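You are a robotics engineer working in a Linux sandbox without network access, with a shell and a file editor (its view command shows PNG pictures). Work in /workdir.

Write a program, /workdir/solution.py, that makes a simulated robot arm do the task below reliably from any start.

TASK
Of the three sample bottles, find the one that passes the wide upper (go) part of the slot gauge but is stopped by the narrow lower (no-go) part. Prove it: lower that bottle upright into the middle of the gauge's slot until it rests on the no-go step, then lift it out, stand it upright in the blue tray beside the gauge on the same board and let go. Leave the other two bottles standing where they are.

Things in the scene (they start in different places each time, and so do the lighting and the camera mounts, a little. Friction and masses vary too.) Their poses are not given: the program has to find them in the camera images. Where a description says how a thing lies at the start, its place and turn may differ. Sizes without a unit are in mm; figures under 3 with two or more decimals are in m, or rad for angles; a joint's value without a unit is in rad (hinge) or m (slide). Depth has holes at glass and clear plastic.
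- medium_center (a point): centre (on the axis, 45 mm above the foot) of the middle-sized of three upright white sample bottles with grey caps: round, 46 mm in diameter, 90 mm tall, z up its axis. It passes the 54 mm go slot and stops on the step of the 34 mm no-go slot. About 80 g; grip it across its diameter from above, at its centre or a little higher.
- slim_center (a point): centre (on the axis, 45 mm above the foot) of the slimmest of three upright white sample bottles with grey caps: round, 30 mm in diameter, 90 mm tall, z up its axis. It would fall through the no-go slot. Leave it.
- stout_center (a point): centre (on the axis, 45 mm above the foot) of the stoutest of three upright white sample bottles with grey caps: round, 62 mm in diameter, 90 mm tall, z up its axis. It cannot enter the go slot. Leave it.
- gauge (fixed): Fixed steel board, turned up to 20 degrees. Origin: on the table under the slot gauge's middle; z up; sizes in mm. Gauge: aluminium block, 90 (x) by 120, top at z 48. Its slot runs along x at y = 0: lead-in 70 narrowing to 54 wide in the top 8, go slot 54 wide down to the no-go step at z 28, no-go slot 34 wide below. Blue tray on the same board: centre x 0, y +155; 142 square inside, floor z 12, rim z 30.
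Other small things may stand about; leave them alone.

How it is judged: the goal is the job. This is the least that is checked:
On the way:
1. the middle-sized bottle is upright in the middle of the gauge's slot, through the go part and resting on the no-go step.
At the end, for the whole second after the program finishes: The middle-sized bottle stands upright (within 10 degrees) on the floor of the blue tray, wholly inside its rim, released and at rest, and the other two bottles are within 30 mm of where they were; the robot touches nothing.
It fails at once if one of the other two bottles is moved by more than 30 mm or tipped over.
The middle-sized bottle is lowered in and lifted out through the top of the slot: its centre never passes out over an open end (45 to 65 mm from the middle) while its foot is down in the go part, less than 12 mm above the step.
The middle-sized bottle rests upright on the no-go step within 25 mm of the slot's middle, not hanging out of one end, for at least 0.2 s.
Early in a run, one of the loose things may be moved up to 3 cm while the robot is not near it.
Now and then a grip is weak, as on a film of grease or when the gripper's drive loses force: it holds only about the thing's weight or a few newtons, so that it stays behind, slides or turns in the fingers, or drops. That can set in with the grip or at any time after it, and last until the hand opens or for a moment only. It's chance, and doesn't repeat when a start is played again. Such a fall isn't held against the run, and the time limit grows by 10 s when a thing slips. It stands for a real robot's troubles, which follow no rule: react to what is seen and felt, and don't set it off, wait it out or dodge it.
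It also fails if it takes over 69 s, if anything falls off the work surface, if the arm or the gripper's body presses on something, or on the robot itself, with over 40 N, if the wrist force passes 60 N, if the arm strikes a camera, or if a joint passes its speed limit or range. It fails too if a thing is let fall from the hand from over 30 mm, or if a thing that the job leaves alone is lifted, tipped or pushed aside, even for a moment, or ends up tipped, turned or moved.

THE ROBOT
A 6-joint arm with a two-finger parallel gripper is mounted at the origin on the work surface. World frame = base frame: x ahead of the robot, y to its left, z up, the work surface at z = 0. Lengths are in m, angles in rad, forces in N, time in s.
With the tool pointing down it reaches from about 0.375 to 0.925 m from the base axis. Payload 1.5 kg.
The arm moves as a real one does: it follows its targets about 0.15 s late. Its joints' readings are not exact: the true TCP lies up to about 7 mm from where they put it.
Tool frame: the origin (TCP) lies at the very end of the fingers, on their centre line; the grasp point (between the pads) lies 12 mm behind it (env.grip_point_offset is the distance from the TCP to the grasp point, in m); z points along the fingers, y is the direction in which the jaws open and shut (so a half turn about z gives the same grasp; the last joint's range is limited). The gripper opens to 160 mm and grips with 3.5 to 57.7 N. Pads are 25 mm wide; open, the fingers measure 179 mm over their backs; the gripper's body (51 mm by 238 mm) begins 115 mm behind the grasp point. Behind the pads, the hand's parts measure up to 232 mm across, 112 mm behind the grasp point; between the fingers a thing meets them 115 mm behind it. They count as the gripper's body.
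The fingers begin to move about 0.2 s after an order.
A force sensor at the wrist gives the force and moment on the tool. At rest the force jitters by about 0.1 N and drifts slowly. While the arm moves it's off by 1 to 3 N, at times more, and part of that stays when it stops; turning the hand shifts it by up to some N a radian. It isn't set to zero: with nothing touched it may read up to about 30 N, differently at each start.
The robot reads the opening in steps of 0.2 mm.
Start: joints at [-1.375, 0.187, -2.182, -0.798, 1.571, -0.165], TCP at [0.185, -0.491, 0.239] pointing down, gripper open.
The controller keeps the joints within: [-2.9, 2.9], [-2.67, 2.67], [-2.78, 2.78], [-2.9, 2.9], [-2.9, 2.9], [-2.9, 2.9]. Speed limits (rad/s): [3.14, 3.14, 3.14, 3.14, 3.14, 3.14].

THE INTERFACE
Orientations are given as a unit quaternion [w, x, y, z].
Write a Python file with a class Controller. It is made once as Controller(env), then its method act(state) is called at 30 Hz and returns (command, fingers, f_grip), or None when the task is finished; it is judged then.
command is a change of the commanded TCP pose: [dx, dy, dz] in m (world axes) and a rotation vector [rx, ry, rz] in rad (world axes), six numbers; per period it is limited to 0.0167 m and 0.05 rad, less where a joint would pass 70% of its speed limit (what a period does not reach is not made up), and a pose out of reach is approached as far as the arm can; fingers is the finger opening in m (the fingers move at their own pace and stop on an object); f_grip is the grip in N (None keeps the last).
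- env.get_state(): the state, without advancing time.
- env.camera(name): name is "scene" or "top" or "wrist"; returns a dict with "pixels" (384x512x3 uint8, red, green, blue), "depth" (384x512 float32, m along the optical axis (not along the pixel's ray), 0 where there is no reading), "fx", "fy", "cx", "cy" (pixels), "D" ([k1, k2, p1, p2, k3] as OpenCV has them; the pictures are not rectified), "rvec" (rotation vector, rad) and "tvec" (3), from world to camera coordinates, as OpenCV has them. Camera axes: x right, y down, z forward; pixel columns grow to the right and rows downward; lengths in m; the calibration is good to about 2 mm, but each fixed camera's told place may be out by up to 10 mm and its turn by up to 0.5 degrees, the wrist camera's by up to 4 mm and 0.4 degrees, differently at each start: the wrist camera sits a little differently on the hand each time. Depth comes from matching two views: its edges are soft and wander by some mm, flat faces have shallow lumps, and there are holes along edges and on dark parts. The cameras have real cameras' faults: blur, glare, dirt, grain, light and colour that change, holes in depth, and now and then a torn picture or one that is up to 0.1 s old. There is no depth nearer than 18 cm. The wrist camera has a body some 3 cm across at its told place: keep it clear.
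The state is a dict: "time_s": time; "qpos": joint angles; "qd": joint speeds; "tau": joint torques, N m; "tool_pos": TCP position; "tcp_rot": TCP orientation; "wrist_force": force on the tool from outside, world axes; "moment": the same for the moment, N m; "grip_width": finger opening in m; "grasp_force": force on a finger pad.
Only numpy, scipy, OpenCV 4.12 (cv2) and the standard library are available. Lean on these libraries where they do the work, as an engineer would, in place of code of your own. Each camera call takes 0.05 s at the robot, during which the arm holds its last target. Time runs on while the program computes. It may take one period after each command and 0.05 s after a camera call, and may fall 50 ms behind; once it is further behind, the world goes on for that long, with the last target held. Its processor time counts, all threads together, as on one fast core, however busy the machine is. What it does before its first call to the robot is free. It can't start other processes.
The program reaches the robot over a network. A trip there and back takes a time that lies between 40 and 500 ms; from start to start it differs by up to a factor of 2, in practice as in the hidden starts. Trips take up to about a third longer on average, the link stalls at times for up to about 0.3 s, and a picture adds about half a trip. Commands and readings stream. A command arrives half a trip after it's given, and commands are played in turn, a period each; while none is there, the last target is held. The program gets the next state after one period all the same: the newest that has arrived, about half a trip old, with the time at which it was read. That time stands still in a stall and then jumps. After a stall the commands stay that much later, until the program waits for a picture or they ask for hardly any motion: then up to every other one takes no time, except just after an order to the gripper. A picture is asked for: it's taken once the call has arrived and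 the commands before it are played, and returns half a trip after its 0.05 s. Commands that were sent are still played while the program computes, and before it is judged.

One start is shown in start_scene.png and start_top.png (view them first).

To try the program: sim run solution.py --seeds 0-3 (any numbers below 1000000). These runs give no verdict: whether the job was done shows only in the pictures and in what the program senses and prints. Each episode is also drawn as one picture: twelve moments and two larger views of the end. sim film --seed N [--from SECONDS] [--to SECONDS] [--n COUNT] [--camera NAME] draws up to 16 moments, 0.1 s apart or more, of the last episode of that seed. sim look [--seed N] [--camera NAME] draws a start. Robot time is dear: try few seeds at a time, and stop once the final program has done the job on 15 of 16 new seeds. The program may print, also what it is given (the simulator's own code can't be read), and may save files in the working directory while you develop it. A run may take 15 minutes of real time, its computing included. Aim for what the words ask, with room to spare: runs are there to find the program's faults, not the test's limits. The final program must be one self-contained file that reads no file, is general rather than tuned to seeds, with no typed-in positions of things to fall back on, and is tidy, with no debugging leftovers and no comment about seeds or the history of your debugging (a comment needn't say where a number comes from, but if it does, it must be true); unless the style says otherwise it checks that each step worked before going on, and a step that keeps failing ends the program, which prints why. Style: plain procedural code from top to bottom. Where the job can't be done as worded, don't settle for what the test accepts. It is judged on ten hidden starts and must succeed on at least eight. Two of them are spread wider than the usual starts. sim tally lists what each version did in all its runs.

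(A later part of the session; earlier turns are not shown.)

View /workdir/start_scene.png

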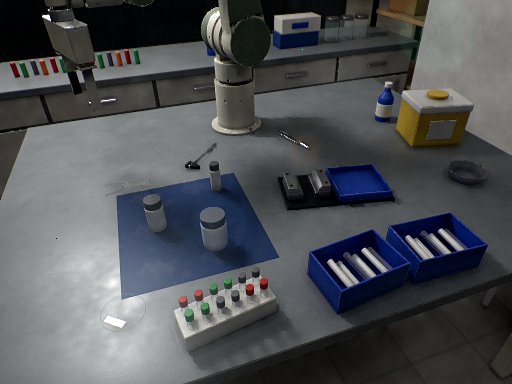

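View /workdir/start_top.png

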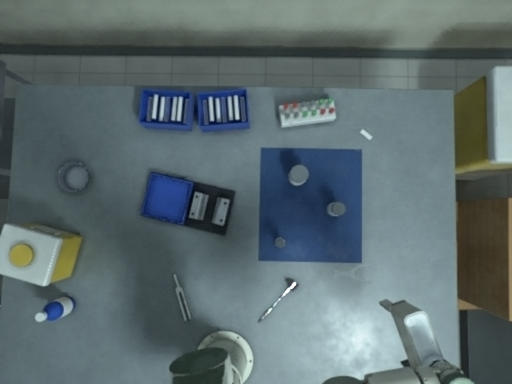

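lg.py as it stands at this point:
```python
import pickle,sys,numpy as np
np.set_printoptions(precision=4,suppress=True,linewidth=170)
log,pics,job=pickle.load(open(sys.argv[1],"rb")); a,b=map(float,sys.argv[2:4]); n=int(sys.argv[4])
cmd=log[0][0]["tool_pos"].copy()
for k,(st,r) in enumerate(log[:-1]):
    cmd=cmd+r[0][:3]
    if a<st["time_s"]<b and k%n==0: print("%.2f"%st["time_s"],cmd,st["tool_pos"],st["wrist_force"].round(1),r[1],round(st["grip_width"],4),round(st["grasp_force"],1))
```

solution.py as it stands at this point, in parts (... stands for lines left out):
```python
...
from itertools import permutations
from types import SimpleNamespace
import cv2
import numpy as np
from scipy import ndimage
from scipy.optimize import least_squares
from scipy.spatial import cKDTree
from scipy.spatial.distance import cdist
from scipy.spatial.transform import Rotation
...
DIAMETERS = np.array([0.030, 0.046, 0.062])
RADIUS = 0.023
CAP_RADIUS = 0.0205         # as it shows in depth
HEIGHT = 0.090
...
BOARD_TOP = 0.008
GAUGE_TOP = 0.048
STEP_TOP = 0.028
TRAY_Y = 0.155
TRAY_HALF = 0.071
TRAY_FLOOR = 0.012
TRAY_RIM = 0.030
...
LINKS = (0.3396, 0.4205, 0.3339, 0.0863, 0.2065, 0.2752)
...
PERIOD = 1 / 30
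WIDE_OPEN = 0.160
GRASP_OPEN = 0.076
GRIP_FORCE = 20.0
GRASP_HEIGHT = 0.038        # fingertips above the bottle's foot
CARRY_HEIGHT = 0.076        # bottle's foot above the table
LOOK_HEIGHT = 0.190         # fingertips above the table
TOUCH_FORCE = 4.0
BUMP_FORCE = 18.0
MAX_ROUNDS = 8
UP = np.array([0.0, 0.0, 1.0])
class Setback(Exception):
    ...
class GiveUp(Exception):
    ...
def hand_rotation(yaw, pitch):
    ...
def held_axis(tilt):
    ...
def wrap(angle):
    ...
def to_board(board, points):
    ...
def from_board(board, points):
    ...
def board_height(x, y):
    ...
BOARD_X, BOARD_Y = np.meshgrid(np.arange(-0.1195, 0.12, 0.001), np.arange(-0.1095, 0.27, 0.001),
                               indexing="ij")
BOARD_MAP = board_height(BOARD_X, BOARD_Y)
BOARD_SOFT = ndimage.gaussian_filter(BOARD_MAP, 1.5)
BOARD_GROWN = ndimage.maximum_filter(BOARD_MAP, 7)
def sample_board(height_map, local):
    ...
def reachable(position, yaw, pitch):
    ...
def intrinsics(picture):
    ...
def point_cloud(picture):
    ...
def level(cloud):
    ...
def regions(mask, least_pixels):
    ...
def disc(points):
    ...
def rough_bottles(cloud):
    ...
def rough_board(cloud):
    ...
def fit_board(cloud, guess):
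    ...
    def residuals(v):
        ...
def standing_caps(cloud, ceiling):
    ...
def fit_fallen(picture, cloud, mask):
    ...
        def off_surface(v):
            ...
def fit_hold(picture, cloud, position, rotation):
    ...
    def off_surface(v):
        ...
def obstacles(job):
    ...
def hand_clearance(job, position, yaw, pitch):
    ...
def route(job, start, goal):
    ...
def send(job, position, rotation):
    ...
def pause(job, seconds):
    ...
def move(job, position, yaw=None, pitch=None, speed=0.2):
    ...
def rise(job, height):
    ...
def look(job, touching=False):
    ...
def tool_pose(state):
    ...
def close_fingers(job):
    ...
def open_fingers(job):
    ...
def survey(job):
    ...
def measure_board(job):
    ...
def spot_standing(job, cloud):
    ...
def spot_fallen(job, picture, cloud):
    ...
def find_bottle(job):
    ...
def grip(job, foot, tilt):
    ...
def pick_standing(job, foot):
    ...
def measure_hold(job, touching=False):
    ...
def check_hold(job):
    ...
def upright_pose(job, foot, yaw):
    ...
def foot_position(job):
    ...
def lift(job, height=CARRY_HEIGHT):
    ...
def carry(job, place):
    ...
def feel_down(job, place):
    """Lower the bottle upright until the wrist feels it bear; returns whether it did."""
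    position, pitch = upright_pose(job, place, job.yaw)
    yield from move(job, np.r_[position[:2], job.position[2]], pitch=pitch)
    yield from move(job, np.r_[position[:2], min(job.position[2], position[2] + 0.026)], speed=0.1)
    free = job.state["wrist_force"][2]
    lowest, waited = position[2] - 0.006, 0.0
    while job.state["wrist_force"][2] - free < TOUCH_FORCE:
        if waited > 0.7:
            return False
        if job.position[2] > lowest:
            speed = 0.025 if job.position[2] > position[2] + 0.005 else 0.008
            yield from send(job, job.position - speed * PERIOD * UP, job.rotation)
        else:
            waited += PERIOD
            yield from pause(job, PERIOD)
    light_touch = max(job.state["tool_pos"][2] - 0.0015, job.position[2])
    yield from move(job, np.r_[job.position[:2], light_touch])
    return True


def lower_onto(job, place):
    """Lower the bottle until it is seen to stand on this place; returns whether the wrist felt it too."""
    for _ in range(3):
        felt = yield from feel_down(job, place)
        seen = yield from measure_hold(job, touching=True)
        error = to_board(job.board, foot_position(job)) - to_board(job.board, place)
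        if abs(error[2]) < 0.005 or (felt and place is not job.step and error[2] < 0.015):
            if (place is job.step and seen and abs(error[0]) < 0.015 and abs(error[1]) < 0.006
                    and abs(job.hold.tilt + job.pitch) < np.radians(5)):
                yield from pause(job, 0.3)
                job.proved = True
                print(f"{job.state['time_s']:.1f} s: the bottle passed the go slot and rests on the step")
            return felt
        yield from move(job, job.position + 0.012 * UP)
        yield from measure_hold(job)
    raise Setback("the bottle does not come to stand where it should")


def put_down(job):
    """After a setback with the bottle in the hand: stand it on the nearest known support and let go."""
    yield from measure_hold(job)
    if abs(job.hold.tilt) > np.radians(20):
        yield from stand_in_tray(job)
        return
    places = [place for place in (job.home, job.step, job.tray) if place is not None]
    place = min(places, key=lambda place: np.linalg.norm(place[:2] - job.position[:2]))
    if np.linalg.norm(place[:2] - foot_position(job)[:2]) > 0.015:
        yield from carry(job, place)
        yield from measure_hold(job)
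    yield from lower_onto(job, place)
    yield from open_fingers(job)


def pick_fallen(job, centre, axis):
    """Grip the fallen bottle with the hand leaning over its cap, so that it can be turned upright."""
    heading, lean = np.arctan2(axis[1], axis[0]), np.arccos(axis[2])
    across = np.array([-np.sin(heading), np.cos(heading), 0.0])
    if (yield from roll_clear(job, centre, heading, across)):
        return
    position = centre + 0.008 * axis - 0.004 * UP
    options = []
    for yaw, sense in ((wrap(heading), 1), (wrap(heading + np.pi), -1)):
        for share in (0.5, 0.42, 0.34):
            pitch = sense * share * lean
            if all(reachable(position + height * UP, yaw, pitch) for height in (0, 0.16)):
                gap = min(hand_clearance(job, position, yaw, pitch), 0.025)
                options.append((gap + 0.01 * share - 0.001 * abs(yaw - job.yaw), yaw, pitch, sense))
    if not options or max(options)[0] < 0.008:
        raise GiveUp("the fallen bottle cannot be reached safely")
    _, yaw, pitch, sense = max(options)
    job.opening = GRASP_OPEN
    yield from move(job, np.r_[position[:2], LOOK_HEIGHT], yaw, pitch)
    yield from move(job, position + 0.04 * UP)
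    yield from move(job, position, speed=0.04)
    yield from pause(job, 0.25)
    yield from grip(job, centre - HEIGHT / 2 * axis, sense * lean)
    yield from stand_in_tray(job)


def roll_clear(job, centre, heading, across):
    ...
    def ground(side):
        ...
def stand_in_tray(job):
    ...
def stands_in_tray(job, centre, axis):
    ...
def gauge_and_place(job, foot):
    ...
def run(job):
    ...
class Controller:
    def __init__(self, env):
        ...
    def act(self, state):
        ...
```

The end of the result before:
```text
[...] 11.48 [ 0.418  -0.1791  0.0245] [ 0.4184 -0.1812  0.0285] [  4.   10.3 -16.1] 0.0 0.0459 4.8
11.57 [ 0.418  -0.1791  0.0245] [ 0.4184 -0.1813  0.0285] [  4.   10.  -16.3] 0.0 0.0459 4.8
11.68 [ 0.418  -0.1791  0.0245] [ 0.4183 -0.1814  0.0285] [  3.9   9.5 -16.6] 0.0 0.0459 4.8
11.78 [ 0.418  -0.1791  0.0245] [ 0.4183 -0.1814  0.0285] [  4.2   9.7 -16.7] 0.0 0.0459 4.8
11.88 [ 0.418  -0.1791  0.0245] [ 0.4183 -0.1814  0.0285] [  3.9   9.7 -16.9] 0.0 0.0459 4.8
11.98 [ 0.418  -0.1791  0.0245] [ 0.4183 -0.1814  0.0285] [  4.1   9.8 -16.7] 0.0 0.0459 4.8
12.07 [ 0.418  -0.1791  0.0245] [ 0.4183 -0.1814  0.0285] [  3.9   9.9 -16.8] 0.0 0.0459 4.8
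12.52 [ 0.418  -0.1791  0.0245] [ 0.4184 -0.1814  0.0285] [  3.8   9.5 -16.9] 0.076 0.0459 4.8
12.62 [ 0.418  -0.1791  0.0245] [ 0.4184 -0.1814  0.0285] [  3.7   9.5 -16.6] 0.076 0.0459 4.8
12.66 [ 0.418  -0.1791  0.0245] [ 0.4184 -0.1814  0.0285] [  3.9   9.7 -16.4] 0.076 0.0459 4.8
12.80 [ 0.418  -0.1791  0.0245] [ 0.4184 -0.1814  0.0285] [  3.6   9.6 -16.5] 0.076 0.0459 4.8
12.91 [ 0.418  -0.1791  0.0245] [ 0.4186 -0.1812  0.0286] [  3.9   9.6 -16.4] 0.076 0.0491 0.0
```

```bash
cd /workdir; python3 - <<'E'
s=open("solution.py").read()
old=s[s.index("    free = job.state[\"wrist_force\"][2]\n"):s.index("def lower_onto")]
new='''    free = job.state["wrist_force"][2]
    lowest, waited = position[2] - 0.006, 0.0
    while job.state["wrist_force"][2] - free < TOUCH_FORCE:
        if waited > 0.7:
            return False
        if job.position[2] > lowest:
            speed = np.interp(job.position[2] - position[2], [0.003, 0.010], [0.0045, 0.025])
            yield from send(job, job.position - speed * PERIOD * UP, job.rotation)
        else:
            waited += PERIOD
            yield from pause(job, PERIOD)
    overshoot = max(job.state["tool_pos"][2] - 0.001 - job.position[2], 0.0)
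    yield from send(job, job.position + overshoot * UP, job.rotation)
    return True


'''
s=s.replace(old,new)
old=s[s.index("    if np.linalg.norm(place[:2] - foot_position(job)[:2]) > 0.015:"):s.index("def pick_fallen")]
new='''    if np.linalg.norm(place[:2] - foot_position(job)[:2]) > 0.015:
        yield from carry(job, place)
        yield from measure_hold(job)
    if foot_position(job)[2] - place[2] > 0.003:
        yield from lower_onto(job, place)
    yield from open_fingers(job)


'''
s=s.replace(old,new)
open("solution.py","w").write(s)
E
cat > tip.txt <<'E'

_gp=gauge_and_place
def gauge_and_place(job,foot):
    if getattr(job,"tipped",0):
        yield from _gp(job,foot); return
    job.tipped=1
    k=int(abs(job.board.origin[0])*1e5)%3 if MODE is None else MODE
    yield from pick_standing(job,foot); yield from lift(job)
    place,yaw,p=[(from_board(job.board,[-.13,-.06,0]),1.3,.55),(job.tray+[0,0,0],.4,-.55),(from_board(job.board,[.15,.0,0]),-1.2,.55)][k]
    print("TIP",k)
    yield from carry(job,place)
    yield from move(job,place+.017*UP-hand_rotation(yaw,p).apply(job.hold.foot),yaw,p)
    yield from pause(job,.5)
    job.last_seen=job.position[:2].copy()
    job.hold=None; job.opening=.11
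    yield from pause(job,1.2)
    raise Setback("TIPPED")
E
for m in 0 1 2; do (cat solution.py wrap.txt tip.txt; echo "MODE=$m") > dev$m.py; sim run dev$m.py --seeds $((m+3)); done
```

```text
seed 3: ran (38.35 s, 0.34 s of it while the program computed)
  peaks (forces smoothed over 0.04 s; joint_speed as a share of its limit): {'wrist_N': 20.92, 'joint_speed': 0.3}
  printed:
      3.4 measure_board -> None tcp [ 0.5401 -0.0508  0.1942] Fz 0.2 
      3.4 open_fingers -> None tcp [ 0.5401 -0.0508  0.1942] Fz 0.2 
      5.4 find_bottle -> [[0.6955, -0.2138, 0.0425], [0.0, 0.0, 1.0]] tcp [ 0.672  -0.2036  0.1892] Fz 0.2 
      9.4 grip -> None tcp [ 0.6961 -0.2142  0.0349] Fz 1.4 hold [ 0. -0. 38.] 0.0 foot@board [ 148.6 -180.5   -2.7]
    TIP 0
    12.6 s: the grip lost its force
      13.5 measure_hold -> True tcp [ 0.4115 -0.1055  0.0904] Fz -0.9 hold [-1.6 -1.4 44.5] -0.4 foot@board [-138.   -56.3   47.5]
      15.8 measure_hold -> True tcp [ 0.5373 -0.045   0.1197] Fz -0.8 hold [-2.3 -1.2 45. ] -0.6 foot@board [-1.1 -0.  75.2]
      19.1 feel_down -> True tcp [ 0.5392 -0.0446  0.0714] Fz 4.6 hold [-2.3 -1.2 45. ] -0.6 foot@board [ 0.9  0.2 26.9]
      20.0 measure_hold -> True tcp [ 0.5402 -0.0446  0.0713] Fz 6.7 hold [-3.8 -1.3 44.5] 1.1 foot@board [ 0.6  0.2 27.2]
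    20.2 s: the bottle passed the go slot and rests on the step
      21.0 open_fingers -> None tcp [ 0.5389 -0.0445  0.0703] Fz 0.6 
      21.0 open_fingers -> None tcp [ 0.5389 -0.0445  0.0703] Fz 0.6 
      23.0 find_bottle -> [[0.5387, -0.0438, 0.0719], [0.0, 0.0, 1.0]] tcp [ 0.5404 -0.0444  0.1898] Fz 0.2 
      26.8 grip -> None tcp [ 0.539  -0.044   0.0647] Fz 1.5 hold [ 0. -0. 38.] 0.0 foot@board [ 3.  -0.4 27.2]
      28.1 measure_hold -> True tcp [ 0.5384 -0.0438  0.1125] Fz -0.7 hold [-3.  -1.3 38.5] 0.5 foot@board [-0.7  1.2 74.5]
      30.0 measure_hold -> True tcp [0.5294 0.109  0.1147] Fz -0.3 hold [-2.3 -1.2 37.5] -0.2 foot@board [  1.2 154.2  77.6]
      33.3 feel_down -> True tcp [0.5282 0.1104 0.0488] Fz 7.3 hold [-2.3 -1.2 37.5] -0.2 foot@board [1.000e-01 1.556e+02 1.170e+01]
      34.0 measure_hold -> True tcp [0.5293 0.1105 0.0488] Fz 12.2 hold [-4.1 -1.3 38.5] 1.5 foot@board [ -0.6 155.7  10.7]
      34.7 open_fingers -> None tcp [0.5289 0.1106 0.048 ] Fz 0.9 
      34.7 open_fingers -> None tcp [0.5289 0.1106 0.048 ] Fz 0.9 
      36.9 find_bottle -> [[0.5275, 0.1111, 0.0558], [0.0, 0.0, 1.0]] tcp [0.5291 0.111  0.1898] Fz 0.3 
    36.9 s: done, the gauged bottle stands in the tray
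    data/r4578.pkl
seed 3 drawn, picture: /workdir/pics/film_16_3.png
1 run
seed 4: ran (22.73 s, 0.47 s of it while the program computed)
  peaks (forces smoothed over 0.04 s; joint_speed as a share of its limit): {'wrist_N': 3.04, 'joint_speed': 0.64}
  printed:
      3.6 measure_board -> None tcp [0.5722 0.0453 0.1942] Fz -3.4 
      3.6 open_fingers -> None tcp [0.5722 0.0453 0.1942] Fz -3.4 
      6.1 find_bottle -> [[0.5966, -0.3231, 0.036], [0.0, 0.0, 1.0]] tcp [ 0.5748 -0.3155  0.1899] Fz -3.7 
      10.0 grip -> None tcp [ 0.5969 -0.3232  0.0292] Fz -2.2 hold [-0. -0. 38.] 0.0 foot@board [ 123.1 -340.5   -0.7]
    TIP 1
    17.0 s: TIPPED
      17.0 open_fingers -> None tcp [0.5975 0.1795 0.0528] Fz -3.4 
      21.2 find_bottle -> [[0.5652, 0.1541, 0.0357], [-0.8962, -0.379, 0.2307]] tcp [0.567  0.154  0.1913] Fz -3.4 
    Stopped: the fallen bottle is wedged where the fingers cannot get round it
    data/r11370.pkl
seed 4 drawn, picture: /workdir/pics/film_17_4.png
1 run
seed 5: ran (24.15 s, 0.5 s of it while the program computed)
  peaks (forces smoothed over 0.04 s; joint_speed as a share of its limit): {'wrist_N': 50.27, 'joint_speed': 0.34}
  printed:
      4.0 measure_board -> None tcp [0.5882 0.1133 0.1942] Fz -2.4 
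      4.0 open_fingers -> None tcp [0.5882 0.1133 0.1942] Fz -2.4 
      6.4 find_bottle -> [[0.3804, -0.1493, 0.0401], [0.0, 0.0, 1.0]] tcp [ 0.4046 -0.1578  0.1902] Fz -2.4 
      10.3 grip -> None tcp [ 0.3801 -0.1488  0.0336] Fz -0.1 hold [ 0. -0. 38.] 0.0 foot@board [-166.8 -286.3    1.5]
    TIP 2
    16.9 s: TIPPED
      16.9 open_fingers -> None tcp [0.7357 0.0687 0.0421] Fz 27.7 
    17.8 s: the hand bumped into something
      17.8 open_fingers -> None tcp [0.7409 0.0699 0.0878] Fz -4.7 
      22.6 find_bottle -> [[0.7558, 0.0285, 0.0148], [0.3511, -0.9363, -0.0113]] tcp [0.7558 0.0287 0.19  ] Fz -2.2 
    Stopped: the fallen bottle cannot be reached safely
    data/r2253.pkl
seed 5 drawn, picture: /workdir/pics/film_18_5.png
1 run
```

View /workdir/pics/film_17_4.png

View /workdir/pics/film_18_5.png

```bash
cd /workdir; python3 lg.py data/r4578.pkl 12 14.5 2; python3 lg.py data/r4578.pkl 32.5 34.5 2;echo; python3 lg.py data/r2253.pkl 14 18 3
```

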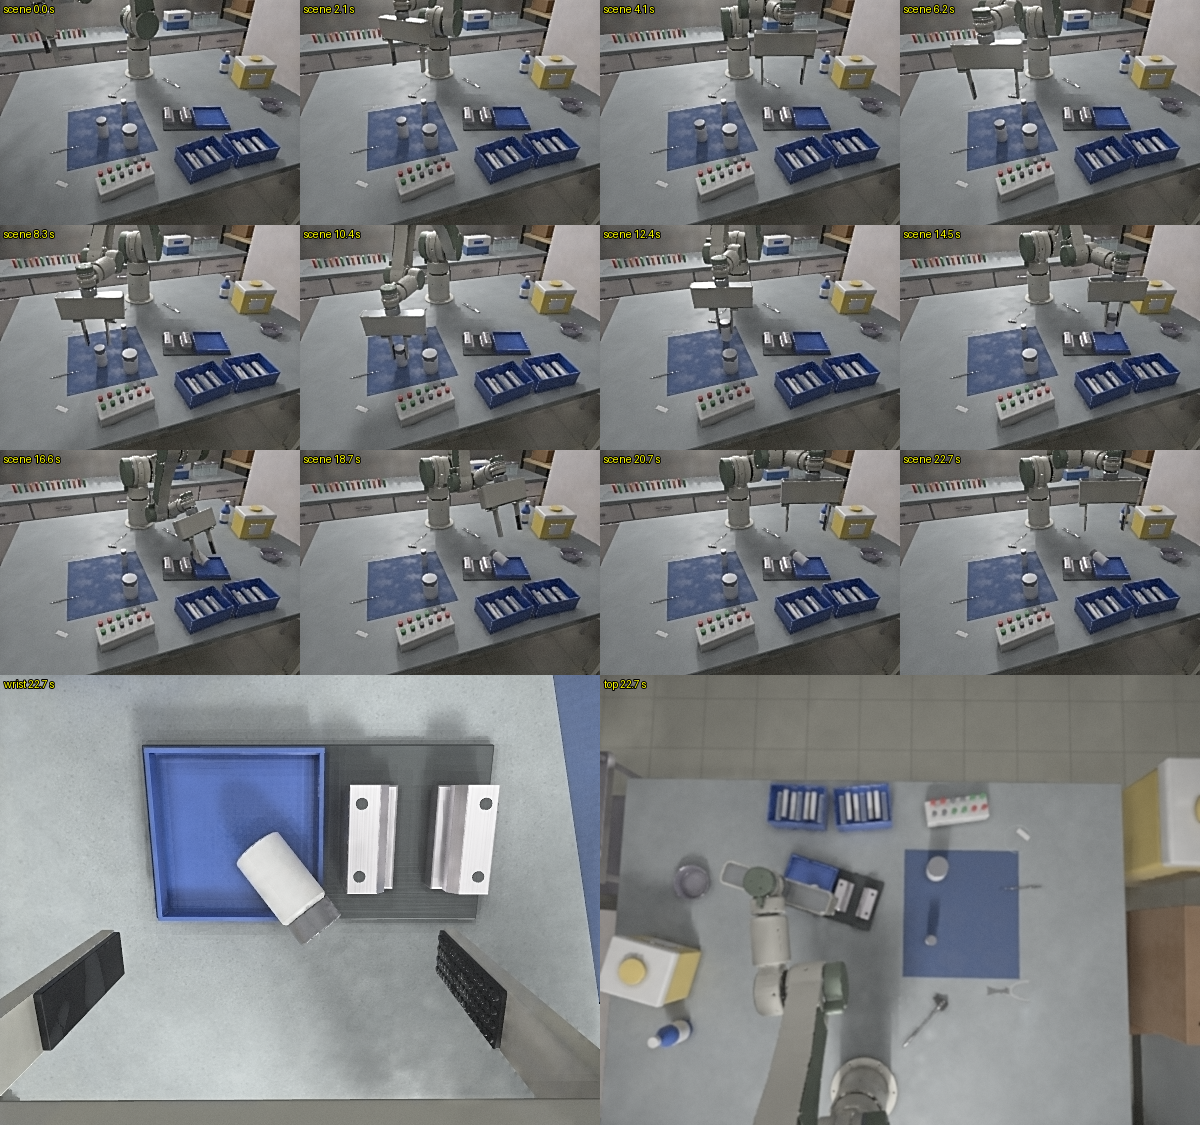

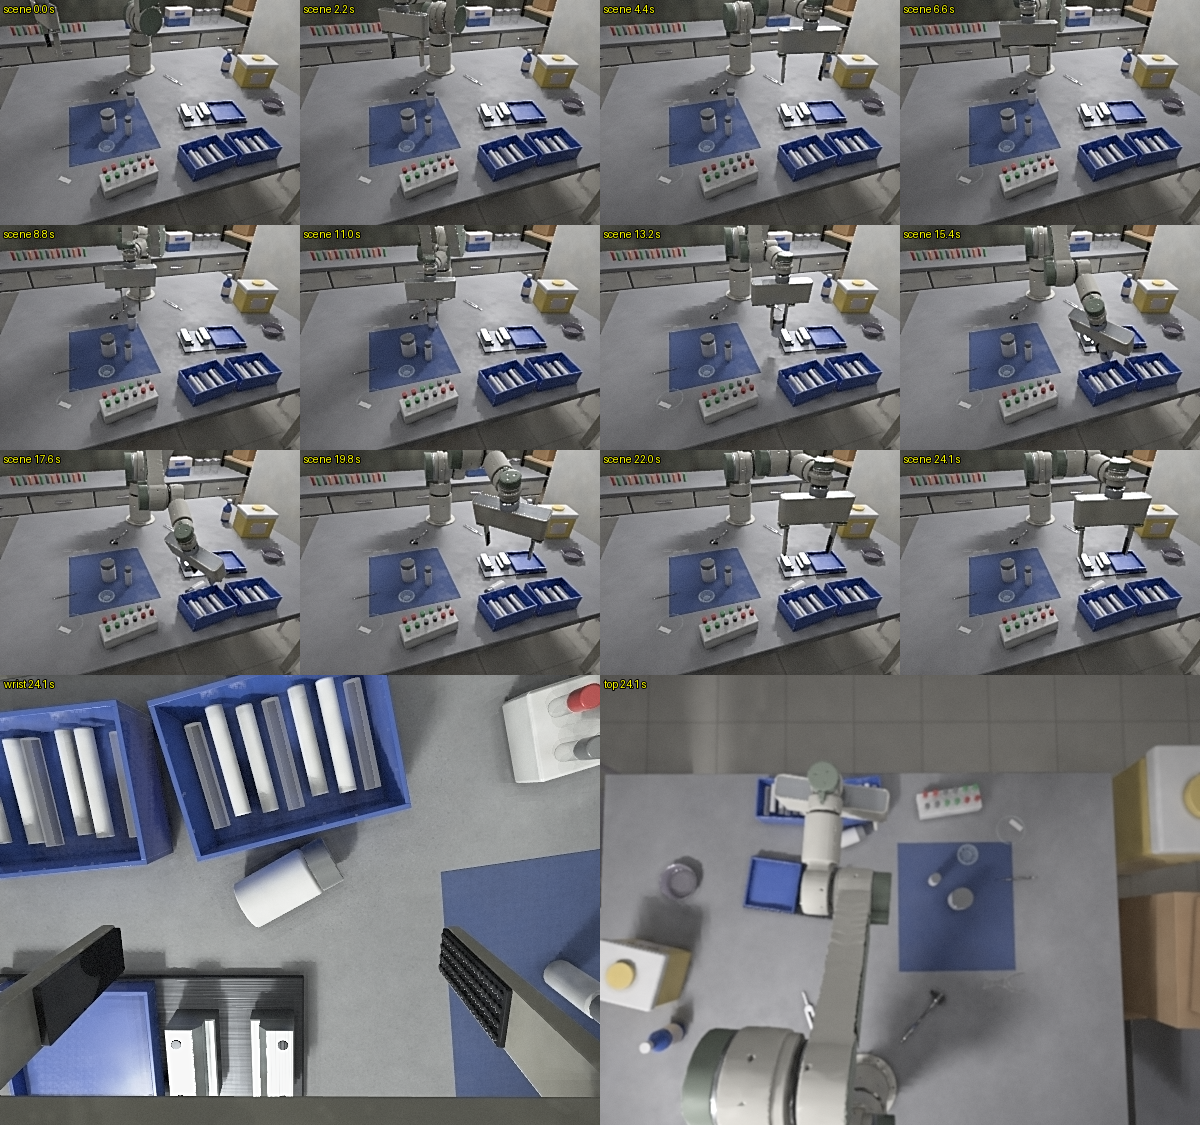

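```text
12.01 [ 0.4093 -0.1096  0.1083] [ 0.4573 -0.128   0.1142] [ 4.1  0.2 -2. ] 0.0 0.0456 20.0
12.07 [ 0.4093 -0.1094  0.1077] [ 0.448  -0.1249  0.1145] [ 4.3 -0.9 -1.3] 0.0 0.0456 20.0
12.15 [ 0.4094 -0.1091  0.1064] [ 0.438  -0.1213  0.1146] [ 4.  -0.2 -0.3] 0.0 0.0456 20.0
12.22 [ 0.4096 -0.1085  0.1047] [ 0.4298 -0.1184  0.1145] [ 3.1 -0.4 -0. ] 0.0 0.0456 20.0
12.28 [ 0.4097 -0.1079  0.1024] [ 0.423  -0.116   0.1145] [3.2 0.3 0.1] 0.0 0.0456 20.0
12.34 [ 0.41   -0.1071  0.0998] [ 0.4184 -0.1144  0.1144] [ 3.6 -0.3 -0.4] 0.0 0.0456 20.0
12.41 [ 0.4102 -0.1062  0.0967] [ 0.4144 -0.1131  0.114 ] [ 4.  -0.1 -0.5] 0.0 0.0456 20.0
12.46 [ 0.4105 -0.1052  0.0934] [ 0.4126 -0.1125  0.1135] [ 3.7 -0.1 -1.1] 0.0 0.0456 20.0
12.50 [ 0.4108 -0.1041  0.0898] [ 0.4117 -0.1122  0.1132] [ 3.9  0.1 -1.1] 0.0 0.0456 20.0
12.57 [ 0.4111 -0.103   0.086 ] [ 0.4114 -0.1126  0.113 ] [ 4.7 -0.4  0.2] 0.0 0.0456 20.0
12.67 [ 0.4111 -0.103   0.086 ] [ 0.4096 -0.1119  0.1104] [ 3.7  0.3 -0.4] 0.0 0.0457 8.3
12.73 [ 0.4111 -0.103   0.086 ] [ 0.4097 -0.1115  0.1087] [ 4.4  0.3 -0.8] 0.0 0.0456 20.0
12.80 [ 0.4111 -0.103   0.086 ] [ 0.4101 -0.111   0.1068] [ 4.1 -0.6 -0.5] 0.0 0.0456 20.0
12.88 [ 0.4111 -0.103   0.086 ] [ 0.4108 -0.1103  0.1045] [ 4.  -0.4 -0.3] 0.0 0.0456 20.0
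12.94 [ 0.4111 -0.103   0.086 ] [ 0.4113 -0.1095  0.1018] [ 5.3  0.2 -0.2] 0.0 0.0456 20.0
13.53 [ 0.4111 -0.103   0.0876] [ 0.4115 -0.1055  0.0903] [ 4.2 -0.2 -1. ] 0.0 0.0456 20.0
13.59 [ 0.4111 -0.103   0.0917] [ 0.4115 -0.1055  0.0903] [ 4.3 -0.2 -1.1] 0.0 0.0456 20.0
13.63 [ 0.4111 -0.103   0.0973] [ 0.4115 -0.1054  0.0902] [ 4.3  0.1 -0.9] 0.0 0.0456 20.0
13.70 [ 0.4111 -0.103   0.1033] [ 0.4115 -0.1054  0.0902] [ 4.2 -0.1 -0.7] 0.0 0.0456 20.0
13.75 [ 0.4111 -0.103   0.1089] [ 0.4115 -0.1053  0.0902] [ 4.2 -0.2 -0.5] 0.0 0.0456 20.0
13.82 [ 0.4111 -0.103   0.113 ] [ 0.4115 -0.1053  0.0901] [ 4.3 -0.3 -0.6] 0.0 0.0456 20.0
13.91 [ 0.4111 -0.103   0.1146] [ 0.4114 -0.1052  0.0901] [ 4.7 -0.1 -1. ] 0.0 0.0456 20.0
13.98 [ 0.4128 -0.1022  0.1146] [ 0.4101 -0.1048  0.0911] [ 3.2  0.1 -1.7] 0.0 0.0456 20.0
14.05 [ 0.4176 -0.0999  0.1146] [ 0.4099 -0.1046  0.0948] [ 2.7  0.5 -1. ] 0.0 0.0456 20.0
14.10 [ 0.4251 -0.0963  0.1147] [ 0.4105 -0.1049  0.099 ] [ 3.1  0.2 -1.2] 0.0 0.0456 20.0
14.17 [ 0.4346 -0.0918  0.1148] [ 0.4113 -0.1051  0.1053] [ 3.9 -0.1 -0.4] 0.0 0.0456 20.0
14.22 [ 0.4458 -0.0864  0.1149] [ 0.4117 -0.1052  0.1104] [ 4.3 -0.9 -0.4] 0.0 0.0456 20.0
14.28 [ 0.458  -0.0806  0.115 ] [ 0.4122 -0.1053  0.1148] [ 4.4  0.2 -0.2] 0.0 0.0456 20.0
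14.35 [ 0.4709 -0.0744  0.1151] [ 0.4126 -0.1055  0.1179] [ 4.5 -0.4 -0. ] 0.0 0.0456 20.0
14.42 [ 0.4839 -0.0681  0.1152] [ 0.4132 -0.1047  0.1186] [ 3.5 -0.3 -0.1] 0.0 0.0456 20.0
32.59 [0.5277 0.1126 0.0451] [0.5281 0.1104 0.0516] [ 4.2 -0.3 -0.8] 0.0 0.0456 20.0
32.64 [0.5277 0.1126 0.0448] [0.528  0.1104 0.0513] [ 4.4 -0.2 -0.5] 0.0 0.0456 20.0
32.71 [0.5277 0.1126 0.0445] [0.528  0.1104 0.051 ] [ 4.5 -0.  -0.5] 0.0 0.0456 20.0
32.78 [0.5277 0.1126 0.0442] [0.528  0.1104 0.0506] [ 4.1 -0.  -0.3] 0.0 0.0456 20.0
32.83 [0.5277 0.1126 0.0439] [0.528  0.1104 0.0504] [ 4.1  0.  -0.5] 0.0 0.0456 20.0
32.92 [0.5277 0.1126 0.0436] [0.5279 0.1104 0.05  ] [ 4.2 -0.2 -0.4] 0.0 0.0456 20.0
32.99 [0.5277 0.1126 0.0433] [0.5279 0.1104 0.0496] [ 4.2 -0.3 -0.6] 0.0 0.0456 20.0
33.06 [0.5277 0.1126 0.043 ] [0.5279 0.1104 0.0493] [ 4.4 -0.  -0.4] 0.0 0.0456 20.0
33.12 [0.5277 0.1126 0.0427] [0.5279 0.1104 0.049 ] [ 4.1  0.2 -0.4] 0.0 0.0456 20.0
33.19 [0.5277 0.1126 0.0424] [0.5279 0.1104 0.0487] [ 2.  -0.2  2.7] 0.0 0.0456 20.0
33.26 [0.5277 0.1126 0.0437] [0.5281 0.1104 0.0488] [ 1.  -0.3  6. ] 0.0 0.0456 20.0
33.33 [0.5277 0.1126 0.0437] [0.5283 0.1104 0.0488] [-1.1 -0.5  9.5] 0.0 0.0456 20.0
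33.36 [0.5277 0.1126 0.0437] [0.5284 0.1104 0.0488] [-2.  -0.8 11.3] 0.0 0.0456 20.0
33.38 [0.5277 0.1126 0.0437] [0.5285 0.1105 0.0488] [-2.9 -0.6 12.4] 0.0 0.0456 20.0
33.45 [0.5277 0.1126 0.0437] [0.5287 0.1104 0.0488] [-4.2 -1.  15.4] 0.0 0.0456 20.0
33.59 [0.5277 0.1126 0.0437] [0.5292 0.1105 0.0488] [-4.9 -0.9 17.9] 0.0 0.0456 20.0
34.05 [0.5277 0.1126 0.0437] [0.5293 0.1105 0.0488] [-1.9 -0.3 12.4] 0.076 0.0456 20.0
34.19 [0.5277 0.1126 0.0437] [0.5293 0.1105 0.0488] [-1.8 -0.4 12.3] 0.076 0.0456 20.0
34.24 [0.5277 0.1126 0.0437] [0.5293 0.1105 0.0488] [-1.9 -0.5 12.2] 0.076 0.0456 20.0
34.28 [0.5277 0.1126 0.0437] [0.5293 0.1105 0.0488] [-1.8 -0.4 12.3] 0.076 0.0456 20.0
34.35 [0.5277 0.1126 0.0437] [0.5293 0.1105 0.0488] [-1.6 -0.4 12.3] 0.076 0.0456 20.0
34.43 [0.5277 0.1126 0.0437] [0.5293 0.1105 0.0488] [-1.9 -0.5 12.3] 0.076 0.0456 20.0

14.03 [0.7344 0.09   0.0978] [0.7191 0.083  0.1021] [  2.4 -11.7  -3.5] 0.0 0.0456 20.0
14.10 [0.7349 0.0887 0.0931] [0.7239 0.0862 0.1022] [  1.3 -10.9  -3.5] 0.0 0.0456 20.0
14.19 [0.7355 0.0871 0.0876] [0.7292 0.0885 0.104 ] [  2.3 -11.   -2.8] 0.0 0.0456 20.0
14.32 [0.7362 0.0853 0.0814] [0.7324 0.0894 0.1059] [  2.2 -12.   -2.6] 0.0 0.0456 20.0
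14.38 [0.7369 0.0834 0.0747] [0.7326 0.0895 0.1055] [  2.  -12.4  -3.1] 0.0 0.0456 20.0
14.52 [0.7377 0.0814 0.068 ] [0.7333 0.09   0.1029] [  1.5 -11.   -2.4] 0.0 0.0456 20.0
14.62 [0.7384 0.0795 0.0614] [0.734 0.089 0.099] [  2.4 -11.8  -2.3] 0.0 0.0456 20.0
14.72 [0.7391 0.0778 0.0551] [0.7347 0.0878 0.094 ] [  2.8 -10.7  -2.4] 0.0 0.0456 20.0
14.82 [0.7398 0.0762 0.0496] [0.7356 0.0861 0.0882] [  2.1 -12.6  -2.9] 0.0 0.0456 20.0
14.93 [0.7403 0.0748 0.0449] [0.7365 0.0841 0.0812] [  3.2 -12.3  -2.9] 0.0 0.0456 20.0
14.99 [0.7407 0.0738 0.0415] [0.7371 0.0826 0.0767] [  3.6 -10.5  -2.6] 0.0 0.0456 20.0
15.08 [0.7409 0.0733 0.0395] [0.7377 0.0805 0.0704] [  3.3 -10.1  -3.5] 0.0 0.0456 20.0
15.18 [0.7409 0.0732 0.0391] [0.7383 0.0782 0.0636] [  1.8 -11.7  -2.1] 0.0 0.0456 20.0
15.26 [0.7409 0.0732 0.0391] [0.7387 0.0765 0.0587] [  1.4 -12.   -3.2] 0.0 0.0456 20.0
15.43 [0.7409 0.0732 0.0391] [0.7395 0.0731 0.0498] [  3.4 -12.1  -3. ] 0.0 0.0456 20.0
15.51 [0.7409 0.0732 0.0391] [0.7398 0.0717 0.0462] [  2.4 -12.5  -4.3] 0.0 0.0456 20.0
15.61 [0.7409 0.0732 0.0391] [0.7395 0.0706 0.0428] [  1.8 -12.6  -3.9] 0.0 0.0456 20.0
15.73 [0.7409 0.0732 0.0391] [0.7403 0.0708 0.0422] [  2.5 -12.5  -3.6] 0.11 0.0456 20.0
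15.84 [0.7409 0.0732 0.0391] [0.7415 0.0715 0.0432] [  3.  -12.3  -2.7] 0.11 0.0456 20.0
15.89 [0.7409 0.0732 0.0391] [0.7416 0.0717 0.0433] [  2.5 -12.2  -2.9] 0.11 0.0456 20.0
15.99 [0.7409 0.0732 0.0391] [0.7413 0.0717 0.043 ] [  2.3 -12.2  -3. ] 0.11 0.0456 20.0
16.13 [0.7409 0.0732 0.0391] [0.7414 0.0714 0.0431] [  2.6 -12.2  -3. ] 0.11 0.0456 20.0
16.23 [0.7409 0.0732 0.0391] [0.7414 0.0712 0.0431] [  2.1 -12.2  -2.5] 0.11 0.0464 0.0
16.32 [0.7409 0.0732 0.0391] [0.7417 0.0712 0.0434] [  2.6 -12.3  -2. ] 0.11 0.0597 0.0
16.43 [0.7409 0.0732 0.0391] [0.7375 0.0691 0.0428] [-39.8 -20.6  28. ] 0.11 0.0799 23.2
16.53 [0.7409 0.0732 0.0391] [0.7359 0.0687 0.0423] [-37.4 -20.8  27.5] 0.11 0.0831 22.5
16.63 [0.7409 0.0732 0.0391] [0.7357 0.0687 0.0421] [-37.4 -20.1  27.6] 0.11 0.0834 22.6
16.73 [0.7409 0.0732 0.0391] [0.7357 0.0687 0.0421] [-36.7 -20.5  27.5] 0.11 0.0834 22.5
16.79 [0.7409 0.0732 0.0391] [0.7357 0.0687 0.0421] [-36.6 -20.3  28.2] 0.11 0.0832 22.5
16.86 [0.7409 0.0732 0.0395] [0.7357 0.0687 0.0421] [-36.7 -20.7  27.7] 0.076 0.0834 22.4
17.04 [0.7409 0.0732 0.0462] [0.7357 0.0687 0.0421] [-36.9 -20.6  27.7] 0.076 0.0834 22.5
17.12 [0.7409 0.0732 0.0593] [0.7357 0.0687 0.0421] [-36.6 -20.7  27.9] 0.076 0.0834 22.5
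17.23 [0.7409 0.0732 0.077 ] [0.7357 0.0687 0.0421] [-36.8 -20.5  27.7] 0.076 0.0834 22.5
17.32 [0.7409 0.0732 0.0978] [0.7357 0.0687 0.0421] [-36.7 -20.6  27.7] 0.076 0.0834 22.4
17.42 [0.7409 0.0732 0.1196] [0.7341 0.0681 0.0425] [-36.2 -20.9  23.6] 0.076 0.0864 21.9
17.52 [0.739  0.0725 0.1183] [0.73   0.0669 0.0443] [-11.9 -16.8  -7.9] 0.076 0.0942 6.9
17.63 [0.7331 0.0707 0.0713] [0.74   0.0713 0.0648] [  3.3 -11.7  -0.5] 0.076 0.0799 0.0
17.73 [0.7272 0.0688 0.0242] [0.7412 0.0695 0.0816] [  2.9 -13.3  -3.1] 0.076 0.0765 0.0
17.83 [0.7272 0.0688 0.0282] [0.741  0.0708 0.1033] [  2.1 -11.4  -3.1] 0.076 0.076 0.0
17.93 [0.7272 0.0688 0.0391] [0.7425 0.0696 0.1238] [  0.9 -14.4  -1.4] 0.076 0.076 0.0
```

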